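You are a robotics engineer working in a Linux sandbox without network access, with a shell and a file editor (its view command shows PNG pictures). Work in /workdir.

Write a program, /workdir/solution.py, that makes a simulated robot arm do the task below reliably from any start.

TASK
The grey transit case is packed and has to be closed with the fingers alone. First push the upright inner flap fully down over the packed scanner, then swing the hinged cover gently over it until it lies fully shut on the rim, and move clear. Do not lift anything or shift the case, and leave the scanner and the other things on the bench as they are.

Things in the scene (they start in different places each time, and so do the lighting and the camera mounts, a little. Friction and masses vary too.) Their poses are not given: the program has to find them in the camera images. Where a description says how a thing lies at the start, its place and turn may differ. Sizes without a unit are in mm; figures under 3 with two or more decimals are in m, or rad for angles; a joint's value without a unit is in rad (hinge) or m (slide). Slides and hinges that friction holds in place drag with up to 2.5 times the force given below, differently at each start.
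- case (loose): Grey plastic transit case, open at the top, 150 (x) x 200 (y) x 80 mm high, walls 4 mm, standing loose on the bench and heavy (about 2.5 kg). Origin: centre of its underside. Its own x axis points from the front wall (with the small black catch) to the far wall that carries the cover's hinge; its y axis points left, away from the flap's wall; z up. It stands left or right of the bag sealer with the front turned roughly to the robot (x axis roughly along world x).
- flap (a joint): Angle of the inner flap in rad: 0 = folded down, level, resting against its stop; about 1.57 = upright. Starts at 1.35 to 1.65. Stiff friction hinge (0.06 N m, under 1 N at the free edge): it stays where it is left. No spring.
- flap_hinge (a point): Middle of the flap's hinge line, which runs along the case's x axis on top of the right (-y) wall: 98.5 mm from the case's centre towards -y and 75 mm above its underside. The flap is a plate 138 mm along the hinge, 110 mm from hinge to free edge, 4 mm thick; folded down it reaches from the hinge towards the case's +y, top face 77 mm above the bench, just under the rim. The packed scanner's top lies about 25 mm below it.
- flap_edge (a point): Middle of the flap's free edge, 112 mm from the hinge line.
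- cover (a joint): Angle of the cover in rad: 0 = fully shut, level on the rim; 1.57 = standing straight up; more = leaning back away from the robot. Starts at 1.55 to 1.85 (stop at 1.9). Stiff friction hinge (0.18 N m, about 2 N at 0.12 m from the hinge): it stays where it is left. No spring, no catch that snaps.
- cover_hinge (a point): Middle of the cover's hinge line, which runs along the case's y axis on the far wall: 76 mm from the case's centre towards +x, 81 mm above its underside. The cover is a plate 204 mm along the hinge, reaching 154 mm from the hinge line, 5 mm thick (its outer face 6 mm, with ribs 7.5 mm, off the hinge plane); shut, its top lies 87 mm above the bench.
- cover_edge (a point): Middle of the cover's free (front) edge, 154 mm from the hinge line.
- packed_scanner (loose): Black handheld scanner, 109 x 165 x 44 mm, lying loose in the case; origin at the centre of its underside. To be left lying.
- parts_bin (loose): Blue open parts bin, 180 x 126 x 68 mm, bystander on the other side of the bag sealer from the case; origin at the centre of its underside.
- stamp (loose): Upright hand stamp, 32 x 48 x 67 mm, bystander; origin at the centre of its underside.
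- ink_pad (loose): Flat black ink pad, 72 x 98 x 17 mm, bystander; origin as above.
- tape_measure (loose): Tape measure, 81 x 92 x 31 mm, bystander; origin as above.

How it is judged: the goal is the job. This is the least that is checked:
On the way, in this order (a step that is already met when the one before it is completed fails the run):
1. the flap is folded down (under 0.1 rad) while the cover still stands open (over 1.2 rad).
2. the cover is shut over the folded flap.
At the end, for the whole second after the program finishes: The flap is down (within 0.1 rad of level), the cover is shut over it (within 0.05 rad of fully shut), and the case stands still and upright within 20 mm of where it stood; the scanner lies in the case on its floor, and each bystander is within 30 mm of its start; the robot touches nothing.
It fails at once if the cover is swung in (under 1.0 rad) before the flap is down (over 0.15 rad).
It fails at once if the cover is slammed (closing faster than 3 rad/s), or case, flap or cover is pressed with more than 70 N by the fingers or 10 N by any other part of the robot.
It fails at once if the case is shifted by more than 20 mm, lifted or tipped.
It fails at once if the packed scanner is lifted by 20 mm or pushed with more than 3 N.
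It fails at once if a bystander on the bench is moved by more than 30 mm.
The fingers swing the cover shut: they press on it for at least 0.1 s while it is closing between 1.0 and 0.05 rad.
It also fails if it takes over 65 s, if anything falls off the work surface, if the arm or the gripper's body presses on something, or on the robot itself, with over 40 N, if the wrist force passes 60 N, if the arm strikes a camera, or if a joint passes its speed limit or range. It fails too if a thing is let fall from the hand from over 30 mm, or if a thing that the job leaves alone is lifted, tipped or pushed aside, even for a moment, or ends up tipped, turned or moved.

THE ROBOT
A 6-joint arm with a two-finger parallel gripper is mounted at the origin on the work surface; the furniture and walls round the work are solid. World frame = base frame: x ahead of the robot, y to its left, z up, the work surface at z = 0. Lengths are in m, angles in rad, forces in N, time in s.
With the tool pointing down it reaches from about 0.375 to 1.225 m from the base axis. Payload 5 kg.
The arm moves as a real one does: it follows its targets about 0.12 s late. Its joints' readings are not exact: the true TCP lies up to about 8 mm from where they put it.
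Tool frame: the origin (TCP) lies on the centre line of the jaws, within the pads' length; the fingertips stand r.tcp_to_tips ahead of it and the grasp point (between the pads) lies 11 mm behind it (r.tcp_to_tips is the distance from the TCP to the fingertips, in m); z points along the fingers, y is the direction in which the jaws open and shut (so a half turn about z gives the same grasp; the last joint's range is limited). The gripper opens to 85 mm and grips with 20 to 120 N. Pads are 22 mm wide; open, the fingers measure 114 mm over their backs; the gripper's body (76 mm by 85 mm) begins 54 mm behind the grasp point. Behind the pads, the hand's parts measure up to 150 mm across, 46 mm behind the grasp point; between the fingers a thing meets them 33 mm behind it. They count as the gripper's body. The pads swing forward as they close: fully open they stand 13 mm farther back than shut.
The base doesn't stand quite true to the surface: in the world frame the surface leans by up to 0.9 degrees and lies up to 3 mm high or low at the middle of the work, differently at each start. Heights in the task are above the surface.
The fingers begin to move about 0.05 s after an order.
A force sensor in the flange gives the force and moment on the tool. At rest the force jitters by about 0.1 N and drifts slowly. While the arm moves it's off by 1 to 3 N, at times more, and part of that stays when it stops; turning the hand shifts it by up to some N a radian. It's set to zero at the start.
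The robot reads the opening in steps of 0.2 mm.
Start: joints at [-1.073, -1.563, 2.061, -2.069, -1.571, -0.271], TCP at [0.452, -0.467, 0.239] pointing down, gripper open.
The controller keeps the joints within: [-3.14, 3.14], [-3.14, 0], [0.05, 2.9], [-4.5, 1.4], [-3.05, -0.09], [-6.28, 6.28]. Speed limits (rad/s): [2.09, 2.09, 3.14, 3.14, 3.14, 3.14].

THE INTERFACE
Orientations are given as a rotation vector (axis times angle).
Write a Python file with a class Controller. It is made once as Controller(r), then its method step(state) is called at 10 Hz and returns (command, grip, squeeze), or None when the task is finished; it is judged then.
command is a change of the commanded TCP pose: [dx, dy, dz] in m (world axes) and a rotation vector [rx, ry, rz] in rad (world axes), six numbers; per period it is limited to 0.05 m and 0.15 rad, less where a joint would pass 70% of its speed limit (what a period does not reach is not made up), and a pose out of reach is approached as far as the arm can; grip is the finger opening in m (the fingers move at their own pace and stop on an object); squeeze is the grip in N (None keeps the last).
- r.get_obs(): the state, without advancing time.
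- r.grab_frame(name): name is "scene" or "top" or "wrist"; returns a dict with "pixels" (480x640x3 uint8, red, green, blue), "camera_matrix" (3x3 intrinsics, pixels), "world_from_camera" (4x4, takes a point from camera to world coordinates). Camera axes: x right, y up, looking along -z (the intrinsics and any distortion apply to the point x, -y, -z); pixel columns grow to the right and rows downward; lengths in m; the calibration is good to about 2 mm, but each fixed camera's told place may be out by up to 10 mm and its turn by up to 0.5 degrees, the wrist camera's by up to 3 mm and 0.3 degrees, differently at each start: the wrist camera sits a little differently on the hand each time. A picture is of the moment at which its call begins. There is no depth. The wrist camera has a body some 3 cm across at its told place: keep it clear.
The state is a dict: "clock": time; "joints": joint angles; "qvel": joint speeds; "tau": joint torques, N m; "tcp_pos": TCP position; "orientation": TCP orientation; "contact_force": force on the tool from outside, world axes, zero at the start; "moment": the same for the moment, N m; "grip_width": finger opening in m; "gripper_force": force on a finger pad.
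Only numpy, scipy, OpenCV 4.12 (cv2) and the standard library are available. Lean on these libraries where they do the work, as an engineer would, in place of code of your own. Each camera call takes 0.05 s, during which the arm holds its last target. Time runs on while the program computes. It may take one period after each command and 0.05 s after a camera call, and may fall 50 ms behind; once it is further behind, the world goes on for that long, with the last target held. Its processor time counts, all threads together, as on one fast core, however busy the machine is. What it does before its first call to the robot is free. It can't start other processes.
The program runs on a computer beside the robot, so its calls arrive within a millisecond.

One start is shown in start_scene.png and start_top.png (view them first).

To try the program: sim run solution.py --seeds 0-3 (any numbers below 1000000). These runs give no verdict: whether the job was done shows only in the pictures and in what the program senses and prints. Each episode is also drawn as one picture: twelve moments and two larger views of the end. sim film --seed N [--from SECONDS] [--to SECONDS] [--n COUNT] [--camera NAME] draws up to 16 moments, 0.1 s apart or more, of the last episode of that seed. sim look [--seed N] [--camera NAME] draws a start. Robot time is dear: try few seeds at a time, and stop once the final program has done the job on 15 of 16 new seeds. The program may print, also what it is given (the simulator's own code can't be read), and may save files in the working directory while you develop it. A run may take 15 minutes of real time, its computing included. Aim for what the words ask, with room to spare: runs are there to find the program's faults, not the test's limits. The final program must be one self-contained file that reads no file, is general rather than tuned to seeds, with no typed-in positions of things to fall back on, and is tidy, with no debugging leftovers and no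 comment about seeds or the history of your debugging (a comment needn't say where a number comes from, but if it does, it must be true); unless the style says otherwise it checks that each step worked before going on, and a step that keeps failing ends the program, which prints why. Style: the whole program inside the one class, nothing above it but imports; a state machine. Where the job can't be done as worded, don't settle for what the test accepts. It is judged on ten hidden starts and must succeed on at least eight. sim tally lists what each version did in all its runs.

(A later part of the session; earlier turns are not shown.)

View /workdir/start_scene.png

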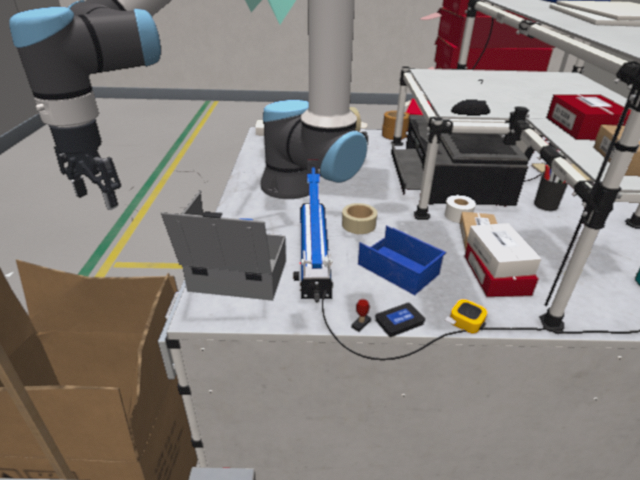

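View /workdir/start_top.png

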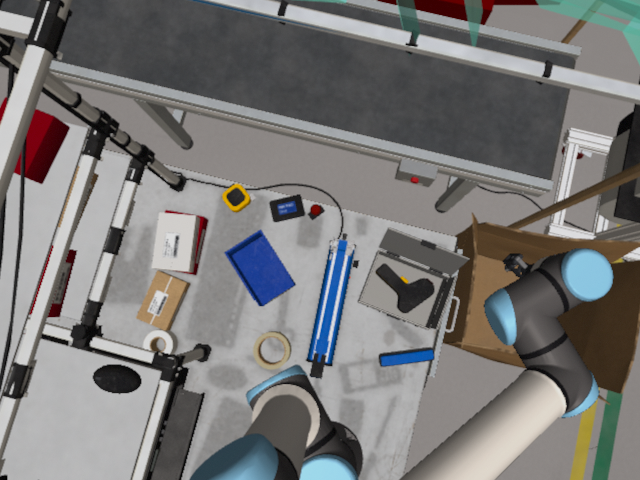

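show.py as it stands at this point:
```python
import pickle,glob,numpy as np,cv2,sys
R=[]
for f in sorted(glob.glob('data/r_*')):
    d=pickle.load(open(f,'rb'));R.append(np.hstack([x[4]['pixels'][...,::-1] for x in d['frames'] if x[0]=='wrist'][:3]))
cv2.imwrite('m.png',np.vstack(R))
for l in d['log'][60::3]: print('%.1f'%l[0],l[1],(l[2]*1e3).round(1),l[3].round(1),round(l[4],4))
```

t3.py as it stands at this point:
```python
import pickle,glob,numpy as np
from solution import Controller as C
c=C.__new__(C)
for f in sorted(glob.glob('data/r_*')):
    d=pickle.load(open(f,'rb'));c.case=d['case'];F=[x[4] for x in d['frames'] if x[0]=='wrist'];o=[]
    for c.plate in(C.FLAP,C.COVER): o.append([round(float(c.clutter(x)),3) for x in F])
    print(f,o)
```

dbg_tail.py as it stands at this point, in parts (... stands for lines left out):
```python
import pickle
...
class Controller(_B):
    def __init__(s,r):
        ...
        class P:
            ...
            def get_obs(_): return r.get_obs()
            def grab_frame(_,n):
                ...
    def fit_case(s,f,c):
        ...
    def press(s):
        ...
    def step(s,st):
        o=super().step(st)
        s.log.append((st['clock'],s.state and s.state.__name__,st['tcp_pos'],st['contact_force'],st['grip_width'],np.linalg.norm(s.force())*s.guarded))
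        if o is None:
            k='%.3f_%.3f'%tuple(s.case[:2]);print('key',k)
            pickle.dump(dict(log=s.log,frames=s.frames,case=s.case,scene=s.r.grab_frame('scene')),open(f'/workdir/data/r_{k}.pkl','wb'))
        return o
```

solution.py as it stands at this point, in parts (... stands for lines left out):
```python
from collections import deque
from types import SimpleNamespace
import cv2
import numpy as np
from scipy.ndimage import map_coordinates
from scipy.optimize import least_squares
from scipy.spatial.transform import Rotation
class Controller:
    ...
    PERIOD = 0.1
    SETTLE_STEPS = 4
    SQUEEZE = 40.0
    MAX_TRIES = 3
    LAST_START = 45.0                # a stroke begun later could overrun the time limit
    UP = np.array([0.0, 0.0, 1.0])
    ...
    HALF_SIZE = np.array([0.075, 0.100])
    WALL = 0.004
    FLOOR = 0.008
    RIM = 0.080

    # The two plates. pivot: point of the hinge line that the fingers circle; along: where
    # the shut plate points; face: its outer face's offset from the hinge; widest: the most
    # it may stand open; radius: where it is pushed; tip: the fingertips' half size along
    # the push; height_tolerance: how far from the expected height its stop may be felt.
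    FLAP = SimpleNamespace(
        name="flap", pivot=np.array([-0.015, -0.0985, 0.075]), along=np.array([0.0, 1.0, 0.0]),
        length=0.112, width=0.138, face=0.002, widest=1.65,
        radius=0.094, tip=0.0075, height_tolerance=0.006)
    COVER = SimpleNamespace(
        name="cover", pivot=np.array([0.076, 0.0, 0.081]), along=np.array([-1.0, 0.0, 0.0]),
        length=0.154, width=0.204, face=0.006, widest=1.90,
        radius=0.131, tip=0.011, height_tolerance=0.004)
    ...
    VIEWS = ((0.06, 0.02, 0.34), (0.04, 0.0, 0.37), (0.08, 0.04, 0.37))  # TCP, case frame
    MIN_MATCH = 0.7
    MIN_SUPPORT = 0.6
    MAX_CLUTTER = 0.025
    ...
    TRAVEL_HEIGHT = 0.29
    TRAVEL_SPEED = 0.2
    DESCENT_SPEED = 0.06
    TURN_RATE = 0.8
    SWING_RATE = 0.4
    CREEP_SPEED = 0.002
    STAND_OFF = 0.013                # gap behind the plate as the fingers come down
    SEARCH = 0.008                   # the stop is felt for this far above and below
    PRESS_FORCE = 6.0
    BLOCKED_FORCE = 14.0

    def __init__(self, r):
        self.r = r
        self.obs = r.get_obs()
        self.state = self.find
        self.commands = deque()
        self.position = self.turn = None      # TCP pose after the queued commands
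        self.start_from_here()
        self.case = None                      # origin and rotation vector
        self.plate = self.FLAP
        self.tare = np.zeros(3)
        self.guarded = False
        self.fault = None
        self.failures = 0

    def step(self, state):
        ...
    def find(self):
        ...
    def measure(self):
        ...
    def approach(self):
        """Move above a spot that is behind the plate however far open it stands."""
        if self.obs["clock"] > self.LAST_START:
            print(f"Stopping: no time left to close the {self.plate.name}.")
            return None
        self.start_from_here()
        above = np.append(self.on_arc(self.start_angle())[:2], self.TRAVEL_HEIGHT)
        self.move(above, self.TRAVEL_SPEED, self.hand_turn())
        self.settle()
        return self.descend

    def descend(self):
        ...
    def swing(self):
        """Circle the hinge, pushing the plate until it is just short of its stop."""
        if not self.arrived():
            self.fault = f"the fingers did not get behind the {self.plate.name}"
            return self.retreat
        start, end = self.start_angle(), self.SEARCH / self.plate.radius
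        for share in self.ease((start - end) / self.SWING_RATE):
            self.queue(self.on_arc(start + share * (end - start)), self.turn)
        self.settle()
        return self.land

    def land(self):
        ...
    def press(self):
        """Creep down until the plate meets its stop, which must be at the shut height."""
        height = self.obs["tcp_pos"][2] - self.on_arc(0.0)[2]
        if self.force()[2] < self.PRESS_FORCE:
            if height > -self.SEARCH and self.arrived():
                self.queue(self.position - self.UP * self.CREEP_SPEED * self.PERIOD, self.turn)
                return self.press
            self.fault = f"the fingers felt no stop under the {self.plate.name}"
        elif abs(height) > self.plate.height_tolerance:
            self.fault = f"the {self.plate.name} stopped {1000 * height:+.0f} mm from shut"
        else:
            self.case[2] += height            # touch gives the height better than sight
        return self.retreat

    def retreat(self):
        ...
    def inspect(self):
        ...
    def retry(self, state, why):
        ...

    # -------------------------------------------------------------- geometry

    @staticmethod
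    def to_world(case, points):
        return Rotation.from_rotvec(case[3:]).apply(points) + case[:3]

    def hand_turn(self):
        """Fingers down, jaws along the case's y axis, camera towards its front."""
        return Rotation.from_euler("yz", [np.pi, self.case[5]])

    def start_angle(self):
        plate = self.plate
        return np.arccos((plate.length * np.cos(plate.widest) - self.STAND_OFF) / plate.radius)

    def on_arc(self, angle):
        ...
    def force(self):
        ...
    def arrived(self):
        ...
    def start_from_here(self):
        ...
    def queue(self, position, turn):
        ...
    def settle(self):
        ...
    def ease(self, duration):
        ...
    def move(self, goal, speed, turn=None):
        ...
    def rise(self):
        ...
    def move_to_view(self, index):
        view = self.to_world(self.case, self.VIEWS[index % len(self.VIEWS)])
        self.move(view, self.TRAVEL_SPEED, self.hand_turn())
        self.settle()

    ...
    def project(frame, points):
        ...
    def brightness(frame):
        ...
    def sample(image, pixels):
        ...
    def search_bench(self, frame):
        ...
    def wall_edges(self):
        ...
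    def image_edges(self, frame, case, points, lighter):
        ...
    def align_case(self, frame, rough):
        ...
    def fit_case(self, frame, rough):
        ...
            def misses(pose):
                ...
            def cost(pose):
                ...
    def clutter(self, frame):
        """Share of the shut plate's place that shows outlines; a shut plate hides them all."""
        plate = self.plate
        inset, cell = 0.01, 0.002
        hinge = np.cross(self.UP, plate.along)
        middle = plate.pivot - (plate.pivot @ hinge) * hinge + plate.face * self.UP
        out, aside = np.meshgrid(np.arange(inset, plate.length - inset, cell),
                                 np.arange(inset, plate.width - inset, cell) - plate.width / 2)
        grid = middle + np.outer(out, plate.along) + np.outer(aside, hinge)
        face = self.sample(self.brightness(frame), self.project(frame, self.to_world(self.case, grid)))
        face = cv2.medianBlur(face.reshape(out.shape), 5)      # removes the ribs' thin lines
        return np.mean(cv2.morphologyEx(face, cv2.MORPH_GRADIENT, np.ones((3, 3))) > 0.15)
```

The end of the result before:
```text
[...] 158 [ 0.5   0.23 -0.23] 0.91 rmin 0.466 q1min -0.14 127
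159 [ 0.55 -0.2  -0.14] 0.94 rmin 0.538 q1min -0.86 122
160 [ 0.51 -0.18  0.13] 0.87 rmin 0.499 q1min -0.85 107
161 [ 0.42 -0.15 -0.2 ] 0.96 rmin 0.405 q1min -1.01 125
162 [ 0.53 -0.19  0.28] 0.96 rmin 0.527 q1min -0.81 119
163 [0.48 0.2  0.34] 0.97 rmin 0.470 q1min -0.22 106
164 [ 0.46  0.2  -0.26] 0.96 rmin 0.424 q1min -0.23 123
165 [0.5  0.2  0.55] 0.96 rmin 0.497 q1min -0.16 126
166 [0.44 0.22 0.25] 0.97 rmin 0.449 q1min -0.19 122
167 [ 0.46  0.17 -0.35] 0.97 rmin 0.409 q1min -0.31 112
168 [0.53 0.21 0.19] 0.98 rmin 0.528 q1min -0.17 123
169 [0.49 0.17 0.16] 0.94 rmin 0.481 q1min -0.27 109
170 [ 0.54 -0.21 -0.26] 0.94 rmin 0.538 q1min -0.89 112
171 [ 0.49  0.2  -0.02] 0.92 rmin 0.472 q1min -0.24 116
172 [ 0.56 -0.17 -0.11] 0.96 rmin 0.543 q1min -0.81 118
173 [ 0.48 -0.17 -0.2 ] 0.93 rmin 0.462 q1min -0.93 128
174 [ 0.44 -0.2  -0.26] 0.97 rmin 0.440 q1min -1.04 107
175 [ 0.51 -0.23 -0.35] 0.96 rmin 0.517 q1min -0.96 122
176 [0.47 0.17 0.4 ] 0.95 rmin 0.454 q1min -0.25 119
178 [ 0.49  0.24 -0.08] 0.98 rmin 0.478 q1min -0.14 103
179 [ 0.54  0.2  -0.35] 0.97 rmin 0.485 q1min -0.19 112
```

```bash
cd /workdir; python3 - <<'E'
s=open('solution.py').read()
def rep(a,b):
    global s
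    assert s.count(a)==1,a
    s=s.replace(a,b)
rep('''    BLOCKED_FORCE = 14.0
''','''    BLOCKED_FORCE = 14.0
    HAND_LENGTH = 0.28               # wrist centre to TCP
    WRIST_MARGIN = 0.025             # the wrist stays this far left of the arm's start plane
''')
rep('''        self.case = None  ''','''        base = self.obs["joints"][0]
        self.left = np.array([-np.sin(base), np.cos(base), 0.0])
        self.wrist_limit = self.position @ self.left + self.WRIST_MARGIN
        self.case = None  ''')
rep("self.move(above, self.TRAVEL_SPEED, self.hand_turn())","self.move(above, self.TRAVEL_SPEED, self.hand_turn(above))")
rep("self.move(view, self.TRAVEL_SPEED, self.hand_turn())","self.move(view, self.TRAVEL_SPEED, self.hand_turn(view))")
rep('''            self.queue(self.on_arc(start + share * (end - start)), self.turn)
''','''            position = self.on_arc(start + share * (end - start))
            self.queue(position, self.hand_turn(position))
''')
rep('''    def hand_turn(self):
        """Fingers down, jaws along the case's y axis, camera towards its front."""
        return Rotation.from_euler("yz", [np.pi, self.case[5]])
''','''    def hand_turn(self, position):
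        """Fingers down, jaws along the case's y axis, camera towards its front.

        The shoulder starts right beside the bag sealer's lever, so the base must not
        turn farther right than it starts. Where it nearly would, the hand leans instead.
        """
        lean = max(self.wrist_limit - position @ self.left, 0.0) / self.HAND_LENGTH
        upright = Rotation.from_euler("yz", [np.pi, self.case[5]])
        return Rotation.from_rotvec(lean * np.cross(self.UP, self.left)) * upright
''')
rep('''        face = self.sample(self.brightness(frame), self.project(frame, self.to_world(self.case, grid)))
        face = cv2.medianBlur(face.reshape(out.shape), 5)      # removes''','''        pixels = self.project(frame, self.to_world(self.case, grid))
        face = self.sample(self.brightness(frame), pixels).reshape(out.shape)
        face = cv2.medianBlur(face, 5)        # removes''')
open('solution.py','w').write(s)
t=open('dbg_tail.py').read()
t=t.replace("*s.guarded))","*s.guarded,st['joints'][0]))").replace("print('key',k)","print('key',k,'q1min %.3f'%min(l[6] for l in s.log[40:]))")
open('dbg_tail.py','w').write(t)
E
rm data/r_*; cat solution.py dbg_tail.py > dbg.py; sim run dbg.py --seeds 118,167,135,122; python3 show.py >/dev/null; python3 t3.py; sim film --seed 118 --from 6 --to 14 --n 9 --camera scene;  sim film --seed 167 --from 6 --to 14 --n 9 --camera scene
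```

View /workdir/m.png

```text
seed 118: ran (36.22 s, 1.17 s of it while the program computed)
  peaks (forces smoothed over 0.04 s; joint_speed as a share of its limit): {'wrist_N': 12.25, 'joint_speed': 0.45}
  printed:
    rough [ 0.407 -0.186 -0.29 ] fit [ 0.4105 -0.1954  0.0014  0.001  -0.0127 -0.2873] 0.99
    flap touch -0.1 mm at t=18.4 [-1.1  2.5  6.1] max guarded 2.1
    cover touch 0.5 mm at t=32.8 [-4.3  4.2  9.1] max guarded 4.2
    The case is closed.
    key 0.410_-0.195 q1min -1.018
seed 167: ran (37.59 s, 1.14 s of it while the program computed)
  peaks (forces smoothed over 0.04 s; joint_speed as a share of its limit): {'wrist_N': 11.06, 'joint_speed': 0.55}
  printed:
    rough [ 0.467  0.15  -0.32 ] fit [ 0.4624  0.1537  0.0062 -0.004  -0.0229 -0.323 ] 0.95
    flap touch -3.4 mm at t=19.9 [-3.9 -0.   8.3] max guarded 2.1
    cover touch 0.7 mm at t=34.2 [-5.6 -0.6  6.8] max guarded 4.9
    The case is closed.
    key 0.462_0.154 q1min -0.354
seed 135: ran (35.46 s, 1.21 s of it while the program computed)
  peaks (forces smoothed over 0.04 s; joint_speed as a share of its limit): {'wrist_N': 14.76, 'joint_speed': 0.45}
  printed:
    rough [0.413 0.18  0.58 ] fit [ 0.42    0.1824 -0.0017 -0.0283 -0.0091  0.5695] 0.98
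    flap touch 1.6 mm at t=17.7 [-4.7  0.8  9.8] max guarded 2.6
    cover touch 0.7 mm at t=32.1 [-5.7 -3.7 10.1] max guarded 4.5
    The case is closed.
    key 0.420_0.182 q1min -0.227
seed 122: ran (35.18 s, 1.23 s of it while the program computed)
  peaks (forces smoothed over 0.04 s; joint_speed as a share of its limit): {'wrist_N': 13.77, 'joint_speed': 0.57}
  printed:
    rough [ 0.494  0.147 -0.2  ] fit [ 0.5125  0.155   0.0016 -0.0114 -0.0172 -0.1986] 1.0
    flap touch 1.2 mm at t=17.4 [-2.2  1.4  6.1] max guarded 3.0
    cover touch 0.5 mm at t=31.8 [-6.8 -1.2 10.6] max guarded 3.9
    The case is closed.
    key 0.512_0.155 q1min -0.309
seed 118 drawn, picture: /workdir/pics/film_24_118.png
seed 122 drawn, picture: /workdir/pics/film_24_122.png
seed 135 drawn, picture: /workdir/pics/film_24_135.png
seed 167 drawn, picture: /workdir/pics/film_24_167.png
4 run
data/r_0.410_-0.195.pkl [[0.221, 0.0, 0.005], [0.229, 0.102, 0.0]]
data/r_0.420_0.182.pkl [[0.214, 0.0, 0.0], [0.212, 0.095, 0.0]]
data/r_0.462_0.154.pkl [[0.178, 0.0, 0.0], [0.211, 0.105, 0.0]]
data/r_0.512_0.155.pkl [[0.235, 0.0, 0.008], [0.224, 0.11, 0.0]]
picture: /workdir/pics/part_0_118.png
picture: /workdir/pics/part_1_167.png
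```

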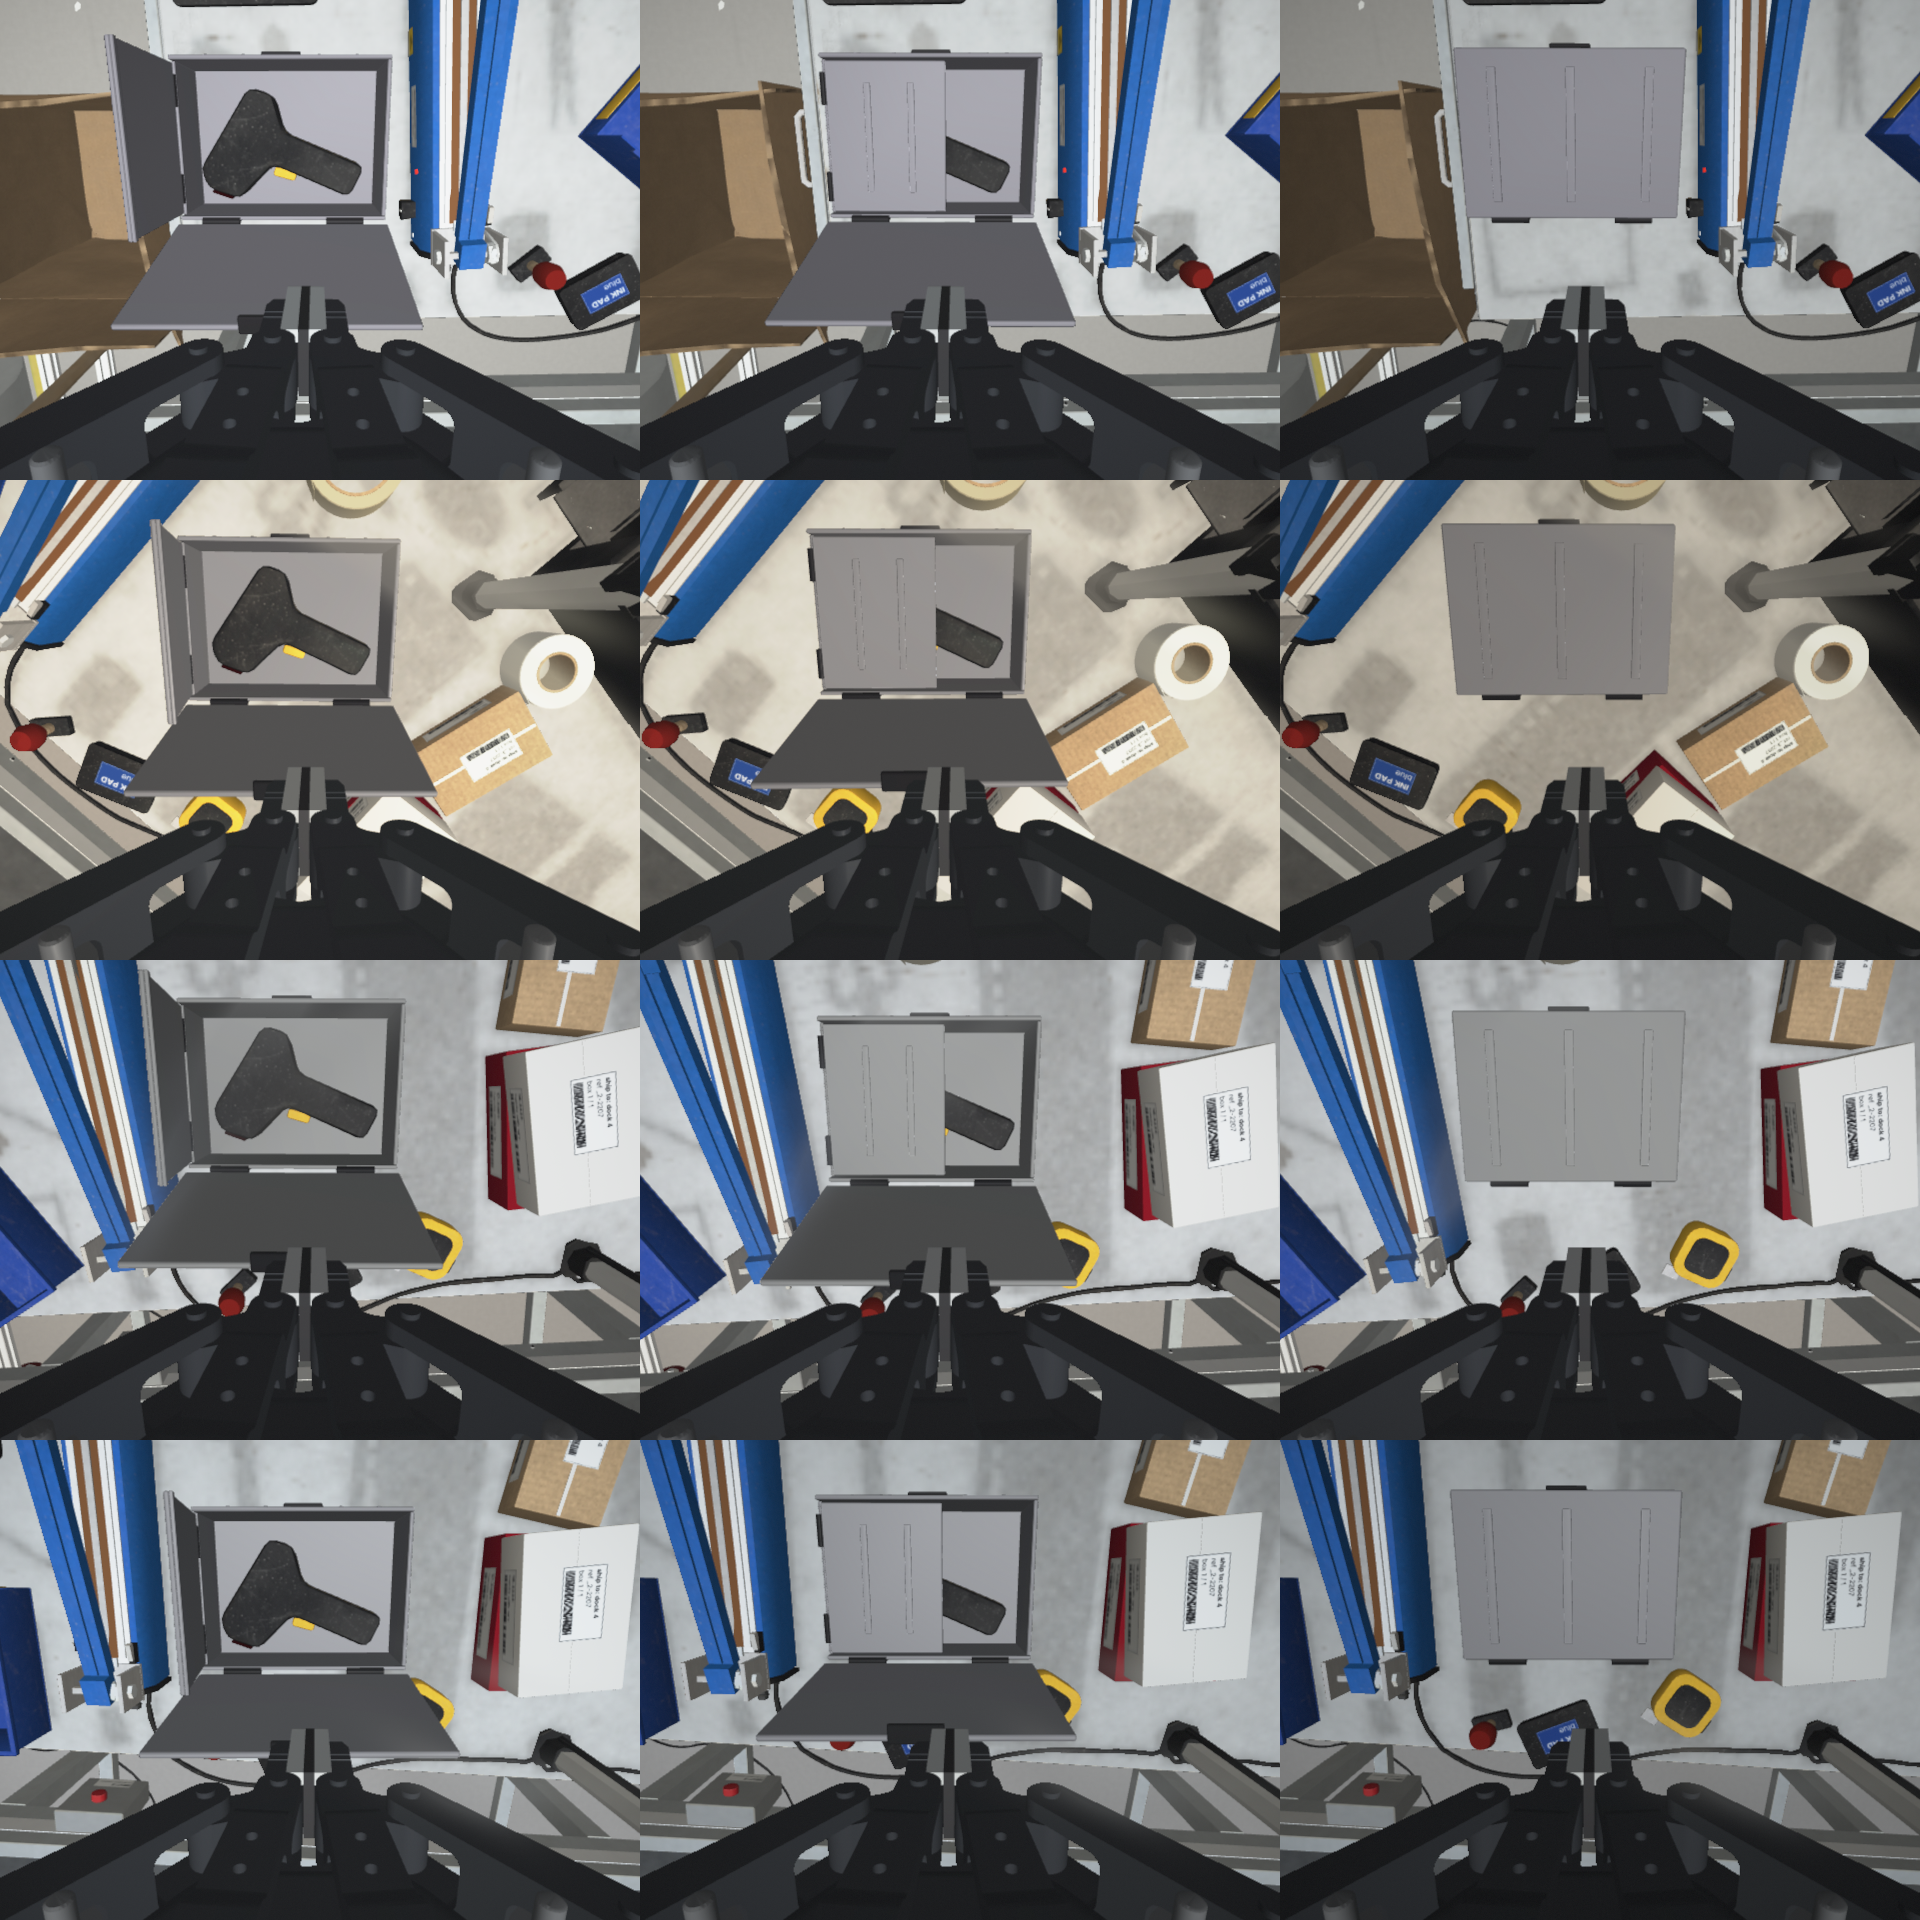

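```bash
cd /workdir; python3 - <<'E'
s=open('solution.py').read()
s=s.replace("elif abs(height) > self.plate.height_tolerance:","elif height > self.plate.height_tolerance:").replace("stopped {1000 * height:+.0f} mm from shut","stopped {1000 * height:.0f} mm short of shut").replace("how far from the expected height","how far above the expected height")
open('solution.py','w').write(s)
import pickle,glob,numpy as np
from solution import Controller as C
c=C.__new__(C);g=np.random.default_rng(0)
for f in sorted(glob.glob('data/r_*'))+sorted(glob.glob('data/w_*')):
    d=pickle.load(open(f,'rb'))
    if 'V' in d: fr=d['V'][1];r=np.r_[d['c'][:2],0,0,0,d['c'][2]]
    else: fr,r=d['frames'][1][4],d['frames'][1][3]
    p,_=c.fit_case(fr,r);E=[];S=[]
    for i in range(20):
        q=p*[1,1,1,0,0,1]+g.uniform(-1,1,6)*[.035,.035,.015,0,0,.1];o,s=c.fit_case(fr,q);E.append(abs(o-p)[:3].max());S.append(s)
    print(f,'worst %.1f mm, min support %.2f'%(max(E)*1e3,min(S)))
E
```

View /workdir/pics/part_0_118.png

View /workdir/pics/part_1_167.png

```text
data/r_0.410_-0.195.pkl worst 0.1 mm, min support 0.99
data/r_0.420_0.182.pkl worst 0.0 mm, min support 0.98
data/r_0.462_0.154.pkl worst 0.0 mm, min support 0.95
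data/r_0.512_0.155.pkl worst 0.0 mm, min support 1.00
data/w_0.399_0.219.pkl worst 0.0 mm, min support 0.99
data/w_0.450_0.147.pkl worst 0.0 mm, min support 0.99
data/w_0.501_0.213.pkl worst 0.0 mm, min support 0.99
data/w_0.507_-0.213.pkl worst 0.0 mm, min support 1.00
```

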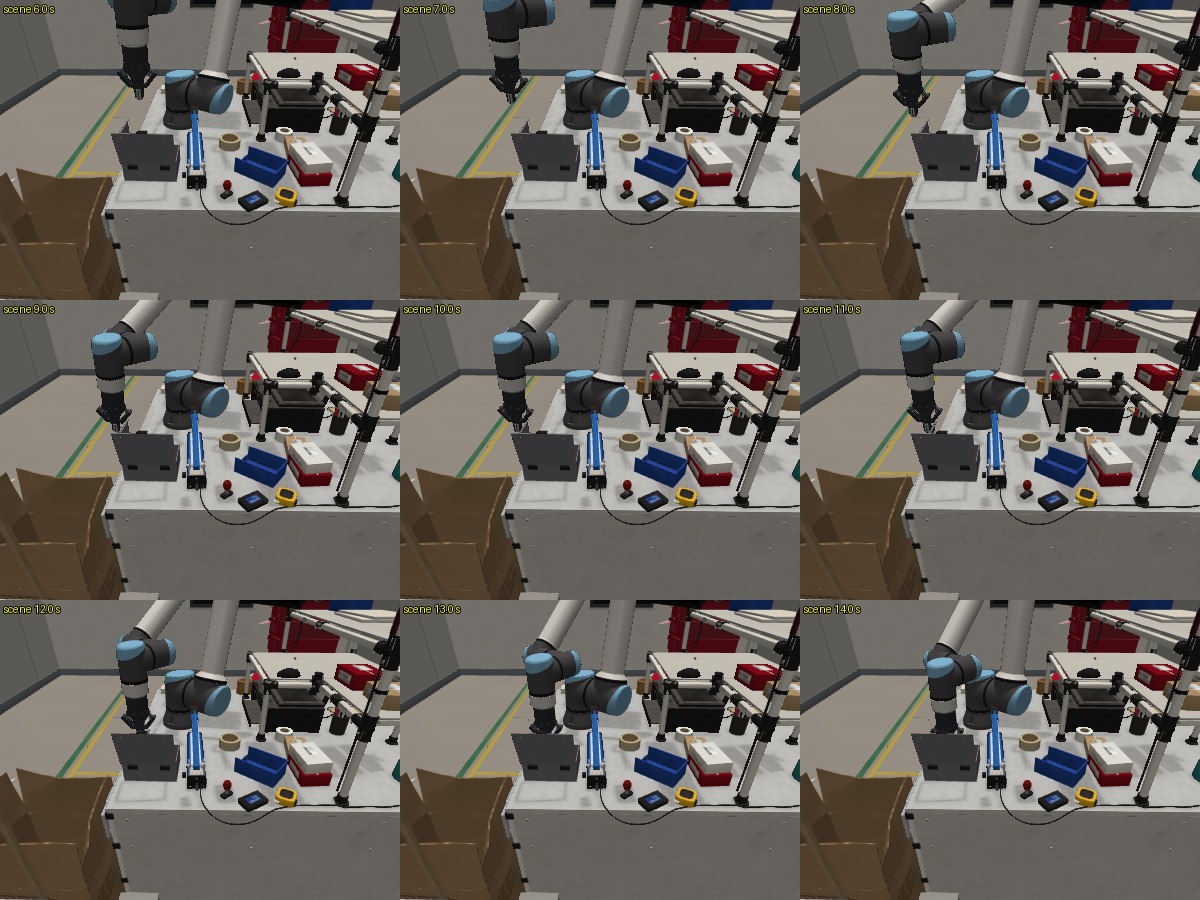

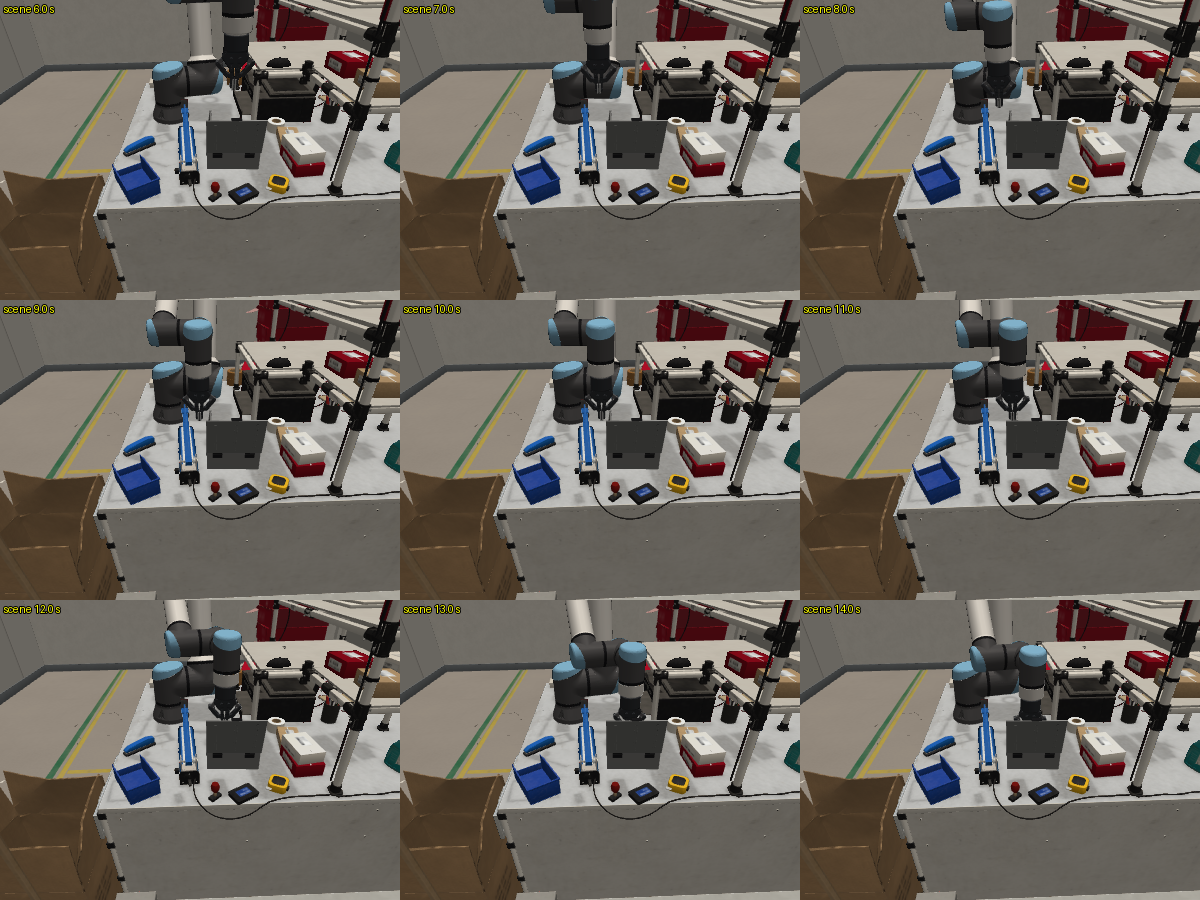

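```bash
cd /workdir; python3 - <<'E'
s=open('solution.py').read()
a="            self.case[2] += height  "
if "met its stop" not in s:
    s=s.replace(a,'            print(f"The {self.plate.name} met its stop {1000 * height:+.1f} mm from where expected.")\n'+a)
open('solution.py','w').write(s)
E
sed -n 1,235p solution.py; sim run solution.py --seeds 2000-2007
```

```text
from collections import deque
from types import SimpleNamespace

import cv2
import numpy as np
from scipy.ndimage import map_coordinates
from scipy.optimize import least_squares
from scipy.spatial.transform import Rotation


class Controller:
    """Closes the transit case with the shut fingertips: flap first, then cover.

    A state machine. Each state is a method that checks the last motion, queues
    the next one and returns the state to enter once that motion has run out:

        find -> measure -> approach -> descend -> swing -> land -> press
             -> retreat -> inspect -> approach (next plate, or retry) or the end

    The hand points down throughout, its camera on the side away from the cover.
    Lengths are in m, angles in rad, forces in N and times in s.
    """

    PERIOD = 0.1
    SETTLE_STEPS = 4
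    SQUEEZE = 40.0
    MAX_TRIES = 3
    LAST_START = 45.0                # a stroke begun later could overrun the time limit
    UP = np.array([0.0, 0.0, 1.0])

    # The case, in its own frame.
    HALF_SIZE = np.array([0.075, 0.100])
    WALL = 0.004
    FLOOR = 0.008
    RIM = 0.080

    # The two plates. pivot: point of the hinge line that the fingers circle; along: where
    # the shut plate points; face: its outer face's offset from the hinge; widest: the most
    # it may stand open; radius: where it is pushed; tip: the fingertips' half size along
    # the push; height_tolerance: how far above the expected height its stop may be felt.
    FLAP = SimpleNamespace(
        name="flap", pivot=np.array([-0.015, -0.0985, 0.075]), along=np.array([0.0, 1.0, 0.0]),
        length=0.112, width=0.138, face=0.002, widest=1.65,
        radius=0.094, tip=0.0075, height_tolerance=0.006)
    COVER = SimpleNamespace(
        name="cover", pivot=np.array([0.076, 0.0, 0.081]), along=np.array([-1.0, 0.0, 0.0]),
        length=0.154, width=0.204, face=0.006, widest=1.90,
        radius=0.131, tip=0.011, height_tolerance=0.004)

    # Vision.
    VIEWS = ((0.06, 0.02, 0.34), (0.04, 0.0, 0.37), (0.08, 0.04, 0.37))  # TCP, case frame
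    MIN_MATCH = 0.7
    MIN_SUPPORT = 0.6
    MAX_CLUTTER = 0.025

    # Motion and touch.
    TRAVEL_HEIGHT = 0.29
    TRAVEL_SPEED = 0.2
    DESCENT_SPEED = 0.06
    TURN_RATE = 0.8
    SWING_RATE = 0.4
    CREEP_SPEED = 0.002
    STAND_OFF = 0.013                # gap behind the plate as the fingers come down
    SEARCH = 0.008                   # the stop is felt for this far above and below
    PRESS_FORCE = 6.0
    BLOCKED_FORCE = 14.0
    HAND_LENGTH = 0.28               # wrist centre to TCP
    WRIST_MARGIN = 0.025             # the wrist stays this far left of the arm's start plane

    def __init__(self, r):
        self.r = r
        self.obs = r.get_obs()
        self.state = self.find
        self.commands = deque()
        self.position = self.turn = None      # TCP pose after the queued commands
        self.start_from_here()
        base = self.obs["joints"][0]
        self.left = np.array([-np.sin(base), np.cos(base), 0.0])
        self.wrist_limit = self.position @ self.left + self.WRIST_MARGIN
        self.case = None                      # origin and rotation vector
        self.plate = self.FLAP
        self.tare = np.zeros(3)
        self.guarded = False
        self.fault = None
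        self.failures = 0

    def step(self, state):
        self.obs = state
        if self.guarded and np.linalg.norm(self.force()) > self.BLOCKED_FORCE:
            self.start_from_here()
            self.fault = f"the fingers were blocked at the {self.plate.name}"
            self.state = self.retreat
        while not self.commands:
            if self.state is None:
                return None
            self.state = self.state()
        return self.commands.popleft(), 0.0, self.SQUEEZE

    # ---------------------------------------------------------------- states

    def find(self):
        """Find the case roughly from above and take the wrist camera there."""
        self.case, match = self.search_bench(self.r.grab_frame("top"))
        if match < self.MIN_MATCH:
            self.settle()
            return self.retry(self.find, "the top camera shows no open case")
        self.failures = 0
        self.rise()
        self.move_to_view(0)
        return self.measure

    def measure(self):
        """Fix the case's pose with the wrist camera, which shares the arm's errors."""
        case, support = self.fit_case(self.r.grab_frame("wrist"), self.case)
        if support < self.MIN_SUPPORT:
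            self.move_to_view(self.failures + 1)
            return self.retry(self.measure, "the case's edges do not fit the wrist picture")
        self.case, self.failures = case, 0
        return self.approach

    def approach(self):
        """Move above a spot that is behind the plate however far open it stands."""
        if self.obs["clock"] > self.LAST_START:
            print(f"Stopping: no time left to close the {self.plate.name}.")
            return None
        self.start_from_here()
        above = np.append(self.on_arc(self.start_angle())[:2], self.TRAVEL_HEIGHT)
        self.move(above, self.TRAVEL_SPEED, self.hand_turn(above))
        self.settle()
        return self.descend

    def descend(self):
        """Lower the fingertips behind the plate's free edge."""
        if not self.arrived() or self.obs["grip_width"] > 0.003:
            self.fault = f"the shut fingers did not get above the {self.plate.name}"
            return self.retreat
        self.tare, self.guarded = np.array(self.obs["contact_force"]), True
        self.move(self.on_arc(self.start_angle()), self.DESCENT_SPEED)
        self.settle()
        return self.swing

    def swing(self):
        """Circle the hinge, pushing the plate until it is just short of its stop."""
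        if not self.arrived():
            self.fault = f"the fingers did not get behind the {self.plate.name}"
            return self.retreat
        start, end = self.start_angle(), self.SEARCH / self.plate.radius
        for share in self.ease((start - end) / self.SWING_RATE):
            position = self.on_arc(start + share * (end - start))
            self.queue(position, self.hand_turn(position))
        self.settle()
        return self.land

    def land(self):
        """Take out the offset that the swing has left in the force sensor."""
        self.tare, self.guarded = np.array(self.obs["contact_force"]), False
        return self.press

    def press(self):
        """Creep down until the plate meets its stop, which must be at the shut height."""
        height = self.obs["tcp_pos"][2] - self.on_arc(0.0)[2]
        if self.force()[2] < self.PRESS_FORCE:
            if height > -self.SEARCH and self.arrived():
                self.queue(self.position - self.UP * self.CREEP_SPEED * self.PERIOD, self.turn)
                return self.press
            self.fault = f"the fingers felt no stop under the {self.plate.name}"
        elif height > self.plate.height_tolerance:
            self.fault = f"the {self.plate.name} stopped {1000 * height:.0f} mm short of shut"
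        else:
            print(f"The {self.plate.name} met its stop {1000 * height:+.1f} mm from where expected.")
            self.case[2] += height            # touch gives the height better than sight
        return self.retreat

    def retreat(self):
        """Lift straight off and go back to where the case can be seen."""
        self.guarded = False
        self.start_from_here()
        self.rise()
        self.move_to_view(0)
        return self.inspect

    def inspect(self):
        """See that the plate has stayed down, then go on, retry or finish."""
        fault, self.fault = self.fault, None
        if fault is None and self.clutter(self.r.grab_frame("wrist")) > self.MAX_CLUTTER:
            fault = f"the {self.plate.name} does not look shut"
        if fault:
            return self.retry(self.approach, fault)
        if self.plate is self.COVER:
            print("The case is closed.")
            return None
        self.plate, self.failures = self.COVER, 0
        return self.approach

    def retry(self, state, why):
        self.failures += 1
        if self.failures >= self.MAX_TRIES:
            print(f"Stopping: {why}.")
            return None
        print(f"Trying again: {why}.")
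        return state

    # -------------------------------------------------------------- geometry

    @staticmethod
    def to_world(case, points):
        return Rotation.from_rotvec(case[3:]).apply(points) + case[:3]

    def hand_turn(self, position):
        """Fingers down, jaws along the case's y axis, camera towards its front.

        The shoulder starts right beside the bag sealer's lever, so the base must not
        turn farther right than it starts. Where it nearly would, the hand leans instead.
        """
        lean = max(self.wrist_limit - position @ self.left, 0.0) / self.HAND_LENGTH
        upright = Rotation.from_euler("yz", [np.pi, self.case[5]])
        return Rotation.from_rotvec(lean * np.cross(self.UP, self.left)) * upright

    def start_angle(self):
        plate = self.plate
        return np.arccos((plate.length * np.cos(plate.widest) - self.STAND_OFF) / plate.radius)

    def on_arc(self, angle):
        """TCP position that puts the fingertips' leading edge on the plate at this angle."""
        plate = self.plate
        radial = np.cos(angle) * plate.along + np.sin(angle) * self.UP
        normal = np.cos(angle) * self.UP - np.sin(angle) * plate.along
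        contact = plate.pivot + plate.radius * radial + plate.face * normal
        tips = self.to_world(self.case, contact - plate.tip * plate.along)
        return tips + self.r.tcp_to_tips * self.UP

    # ---------------------------------------------------------------- motion

    def force(self):
        return self.obs["contact_force"] - self.tare
seed 2000: refused: no start without overlap: the arm at home: arm upper and bag_sealer (bag_sealer_c2) overlap by 1.11 mm
seed 2001: ran (36.71 s, 1.11 s of it while the program computed)
  peaks (forces smoothed over 0.04 s; joint_speed as a share of its limit): {'wrist_N': 13.68, 'joint_speed': 0.51}
  printed:
    The flap met its stop -1.2 mm from where expected.
    The cover met its stop +0.5 mm from where expected.
    The case is closed.
seed 2002: ran (36.28 s, 1.18 s of it while the program computed)
  peaks (forces smoothed over 0.04 s; joint_speed as a share of its limit): {'wrist_N': 11.74, 'joint_speed': 0.45}
  printed:
    The flap met its stop -0.9 mm from where expected.
    The cover met its stop +0.5 mm from where expected.
    The case is closed.
seed 2003: ran (35.28 s, 1.18 s of it while the program computed)
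  peaks (forces smoothed over 0.04 s; joint_speed as a share of its limit): {'wrist_N': 12.6, 'joint_speed': 0.47}
  printed:
    The flap met its stop +1.0 mm from where expected.
    The cover met its stop +0.6 mm from where expected.
    The case is closed.
seed 2004: ran (35.43 s, 1.23 s of it while the program computed)
  peaks (forces smoothed over 0.04 s; joint_speed as a share of its limit): {'wrist_N': 11.34, 'joint_speed': 0.47}
  printed:
    The flap met its stop +0.2 mm from where expected.
    The cover met its stop +0.5 mm from where expected.
    The case is closed.
seed 2005: ran (36.81 s, 1.11 s of it while the program computed)
  peaks (forces smoothed over 0.04 s; joint_speed as a share of its limit): {'wrist_N': 11.35, 'joint_speed': 0.46}
  printed:
    The flap met its stop -1.4 mm from where expected.
    The cover met its stop +0.5 mm from where expected.
    The case is closed.
seed 2006: ran (36.9 s, 1.2 s of it while the program computed)
  peaks (forces smoothed over 0.04 s; joint_speed as a share of its limit): {'wrist_N': 12.38, 'joint_speed': 0.54}
  printed:
    The flap met its stop -1.5 mm from where expected.
    The cover met its stop +0.7 mm from where expected.
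    The case is closed.
seed 2007: ran (36.37 s, 1.27 s of it while the program computed)
  peaks (forces smoothed over 0.04 s; joint_speed as a share of its limit): {'wrist_N': 12.76, 'joint_speed': 0.47}
  printed:
    The flap met its stop -0.7 mm from where expected.
    The cover met its stop +0.3 mm from where expected.
    The case is closed.
seed 2001 drawn, picture: /workdir/pics/film_32_2001.png
seed 2002 drawn, picture: /workdir/pics/film_32_2002.png
seed 2003 drawn, picture: /workdir/pics/film_32_2003.png
seed 2004 drawn, picture: /workdir/pics/film_32_2004.png
seed 2005 drawn, picture: /workdir/pics/film_32_2005.png
seed 2006 drawn, picture: /workdir/pics/film_32_2006.png
seed 2007 drawn, picture: /workdir/pics/film_32_2007.png
8 run; prints shown for 7 of 8 runs
```

```bash
cd /workdir; sim run solution.py --seeds 2008-2016 | tee final2.log; sim tally; python3 - <<'E'
import cv2,glob,numpy as np
T=[cv2.resize(cv2.imread(f)[675:],None,fx=.55,fy=.55,interpolation=cv2.INTER_AREA) for f in sorted(glob.glob('pics/film_*_20??.png'),key=lambda f:f[-8:])]
T+=[T[0]*0]*(-len(T)%3)
cv2.imwrite('m.png',np.vstack([np.hstack(T[i:i+3]) for i in range(0,len(T),3)]))
E
```

View /workdir/m.png

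```text
seed 2008: ran (36.73 s, 1.03 s of it while the program computed)
  peaks (forces smoothed over 0.04 s; joint_speed as a share of its limit): {'wrist_N': 14.39, 'joint_speed': 0.48}
  printed:
    The flap met its stop -2.4 mm from where expected.
    The cover met its stop +0.4 mm from where expected.
    The case is closed.
seed 2009: ran (36.22 s, 1.02 s of it while the program computed)
  peaks (forces smoothed over 0.04 s; joint_speed as a share of its limit): {'wrist_N': 10.49, 'joint_speed': 0.52}
  printed:
    The flap met its stop -0.6 mm from where expected.
    The cover met its stop +0.7 mm from where expected.
    The case is closed.
seed 2010: ran (36.34 s, 1.04 s of it while the program computed)
  peaks (forces smoothed over 0.04 s; joint_speed as a share of its limit): {'wrist_N': 15.23, 'joint_speed': 0.55}
  printed:
    The flap met its stop -0.8 mm from where expected.
    The cover met its stop +0.5 mm from where expected.
    The case is closed.
seed 2011: ran (36.21 s, 1.01 s of it while the program computed)
  peaks (forces smoothed over 0.04 s; joint_speed as a share of its limit): {'wrist_N': 14.84, 'joint_speed': 0.46}
  printed:
    The flap met its stop -0.4 mm from where expected.
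    The cover met its stop +0.6 mm from where expected.
    The case is closed.
seed 2012: ran (37.31 s, 1.11 s of it while the program computed)
  peaks (forces smoothed over 0.04 s; joint_speed as a share of its limit): {'wrist_N': 12.14, 'joint_speed': 0.54}
  printed:
    The flap met its stop -3.0 mm from where expected.
    The cover met its stop +0.7 mm from where expected.
    The case is closed.
seed 2013: ran (36.18 s, 1.28 s of it while the program computed)
  peaks (forces smoothed over 0.04 s; joint_speed as a share of its limit): {'wrist_N': 15.49, 'joint_speed': 0.48}
  printed:
    The flap met its stop -0.0 mm from where expected.
    The cover met its stop +0.4 mm from where expected.
    The case is closed.
seed 2014: ran (34.8 s, 1.2 s of it while the program computed)
  peaks (forces smoothed over 0.04 s; joint_speed as a share of its limit): {'wrist_N': 14.88, 'joint_speed': 0.53}
  printed:
    The flap met its stop +2.2 mm from where expected.
    The cover met its stop +0.5 mm from where expected.
    The case is closed.
seed 2015: ran (37.03 s, 1.23 s of it while the program computed)
  peaks (forces smoothed over 0.04 s; joint_speed as a share of its limit): {'wrist_N': 12.82, 'joint_speed': 0.5}
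  printed:
    The flap met its stop -1.8 mm from where expected.
    The cover met its stop +0.5 mm from where expected.
    The case is closed.
seed 2016: ran (37.58 s, 1.18 s of it while the program computed)
  peaks (forces smoothed over 0.04 s; joint_speed as a share of its limit): {'wrist_N': 11.42, 'joint_speed': 0.44}
  printed:
    The flap met its stop -3.5 mm from where expected.
    The cover met its stop +0.7 mm from where expected.
    The case is closed.
seed 2008 drawn, picture: /workdir/pics/film_41_2008.png
seed 2009 drawn, picture: /workdir/pics/film_41_2009.png
seed 2010 drawn, picture: /workdir/pics/film_41_2010.png
seed 2011 drawn, picture: /workdir/pics/film_41_2011.png
seed 2012 drawn, picture: /workdir/pics/film_41_2012.png
seed 2013 drawn, picture: /workdir/pics/film_41_2013.png
seed 2014 drawn, picture: /workdir/pics/film_41_2014.png
seed 2015 drawn, picture: /workdir/pics/film_41_2015.png
seed 2016 drawn, picture: /workdir/pics/film_41_2016.png
9 run
version 1, probe.py: 12 runs, on seeds 0-11; peak wrist force 0 N, highest fall 0 mm, largest shift of a thing to be left alone 0 mm
version 2, probe2.py: 4 runs, on seeds 1,5-6,11; peak wrist force 1 N, highest fall 0 mm, largest shift of a thing to be left alone 0 mm
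version 3, dbg.py: 1 runs, on seeds 6; peak wrist force 22 N, highest fall 0 mm, largest shift of a thing to be left alone 0 mm
version 4, dbg.py: 3 runs, on seeds 1,5,10; peak wrist force 14 N, highest fall 0 mm, largest shift of a thing to be left alone 0 mm
version 5, dbg.py: 4 runs, on seeds 118,122,135,167; peak wrist force 15 N, highest fall 0 mm, largest shift of a thing to be left alone 0 mm
version 6, solution.py as it stands: 16 runs, on seeds 2001-2016; peak wrist force 16 N, highest fall 0 mm, largest shift of a thing to be left alone 0 mm
```

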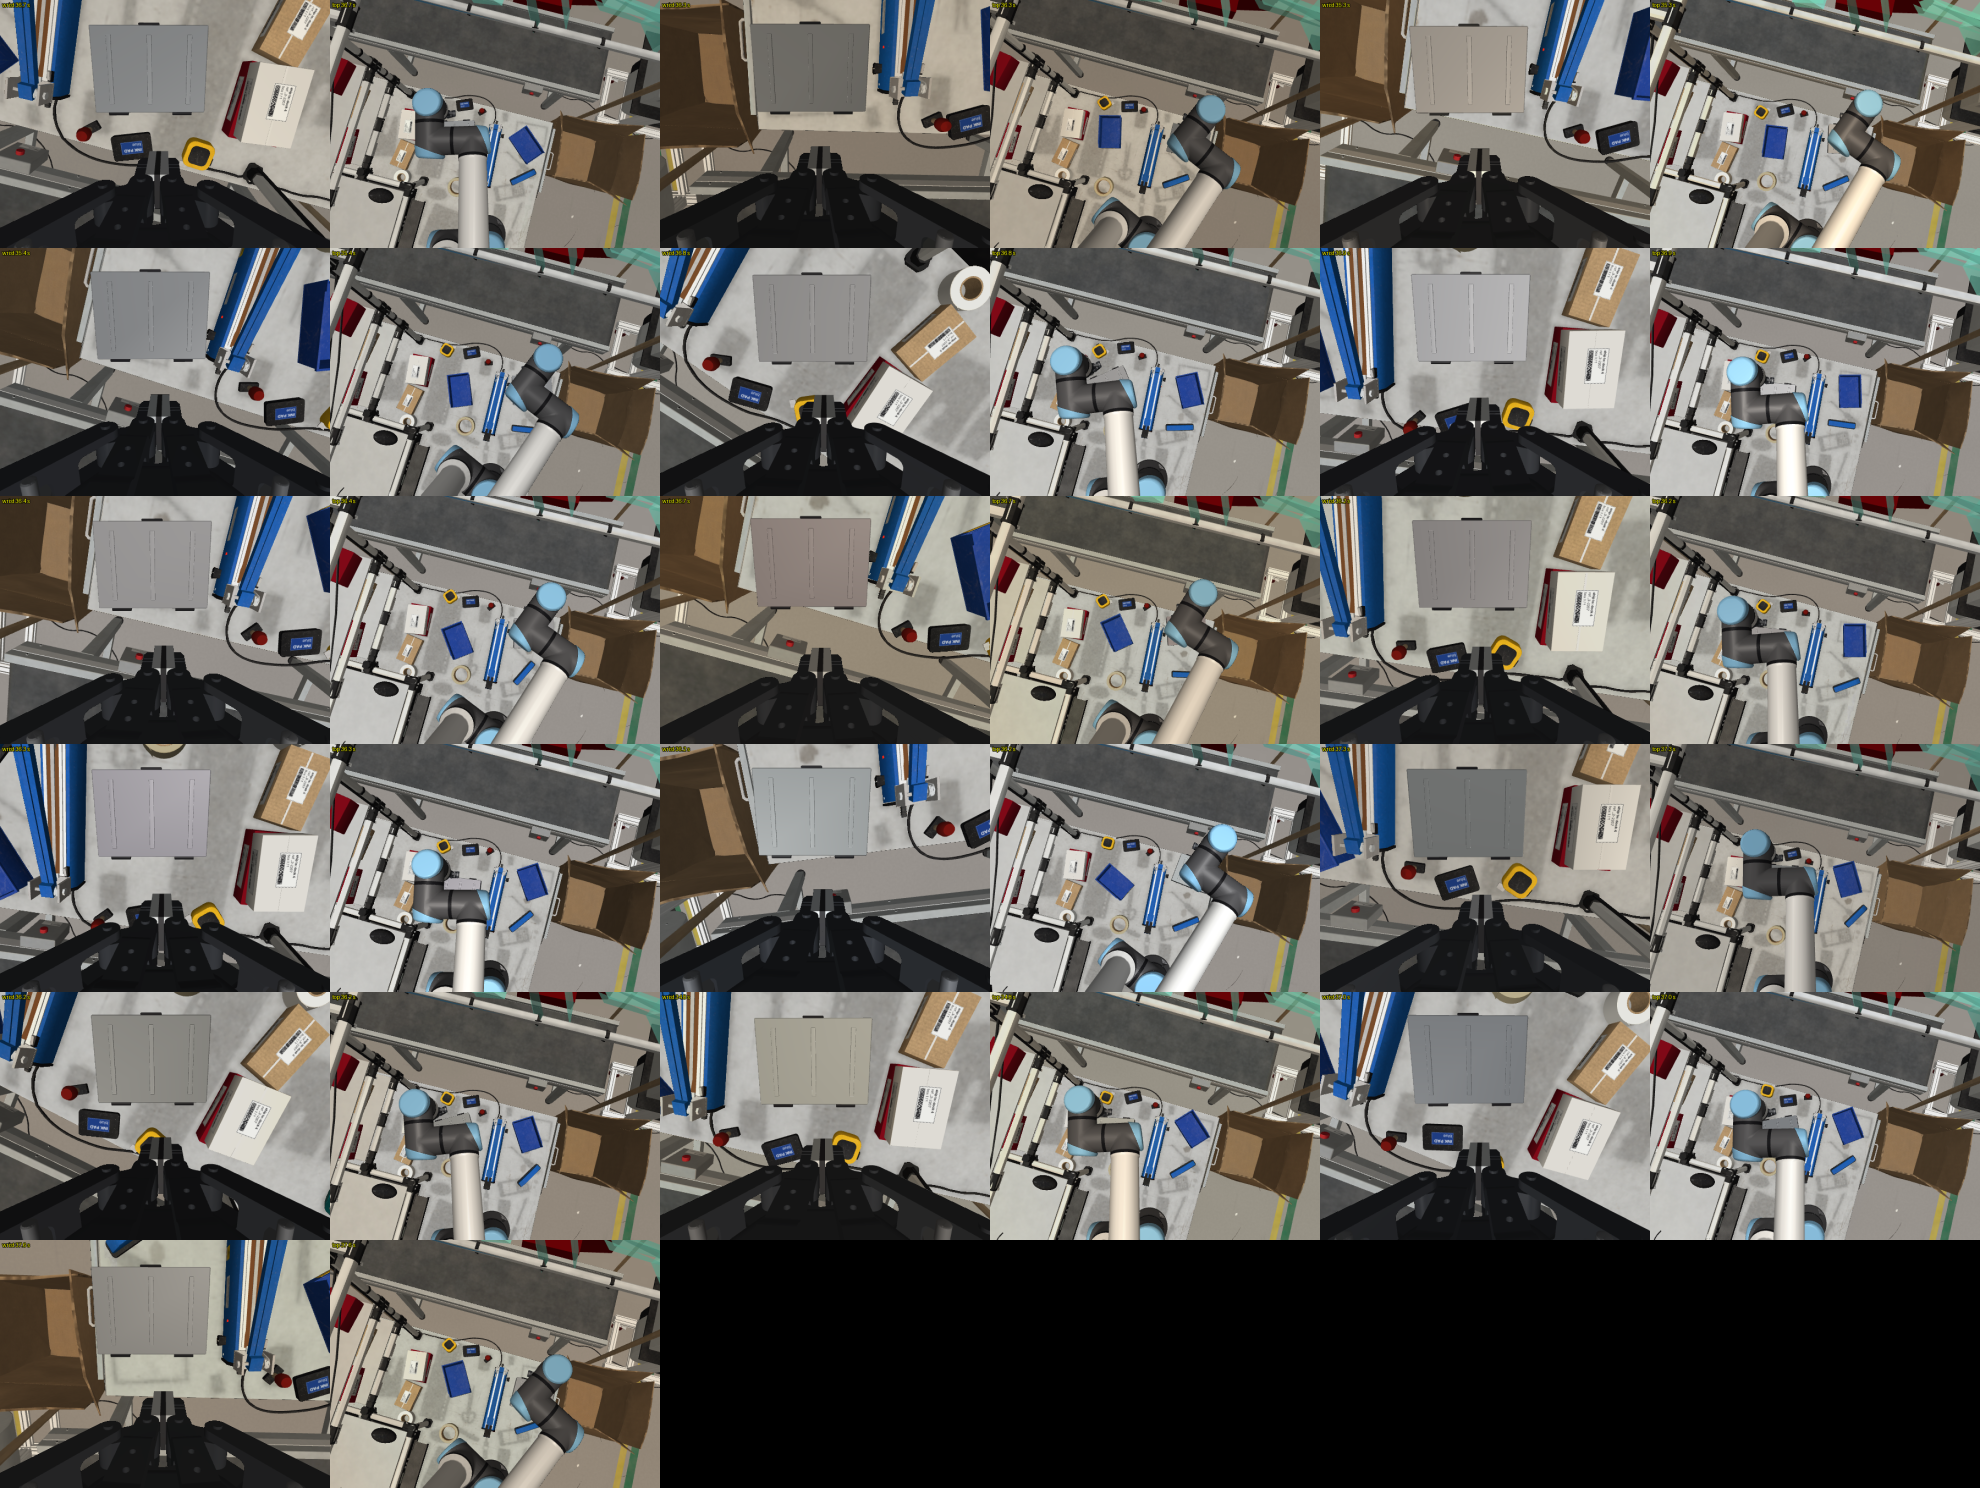

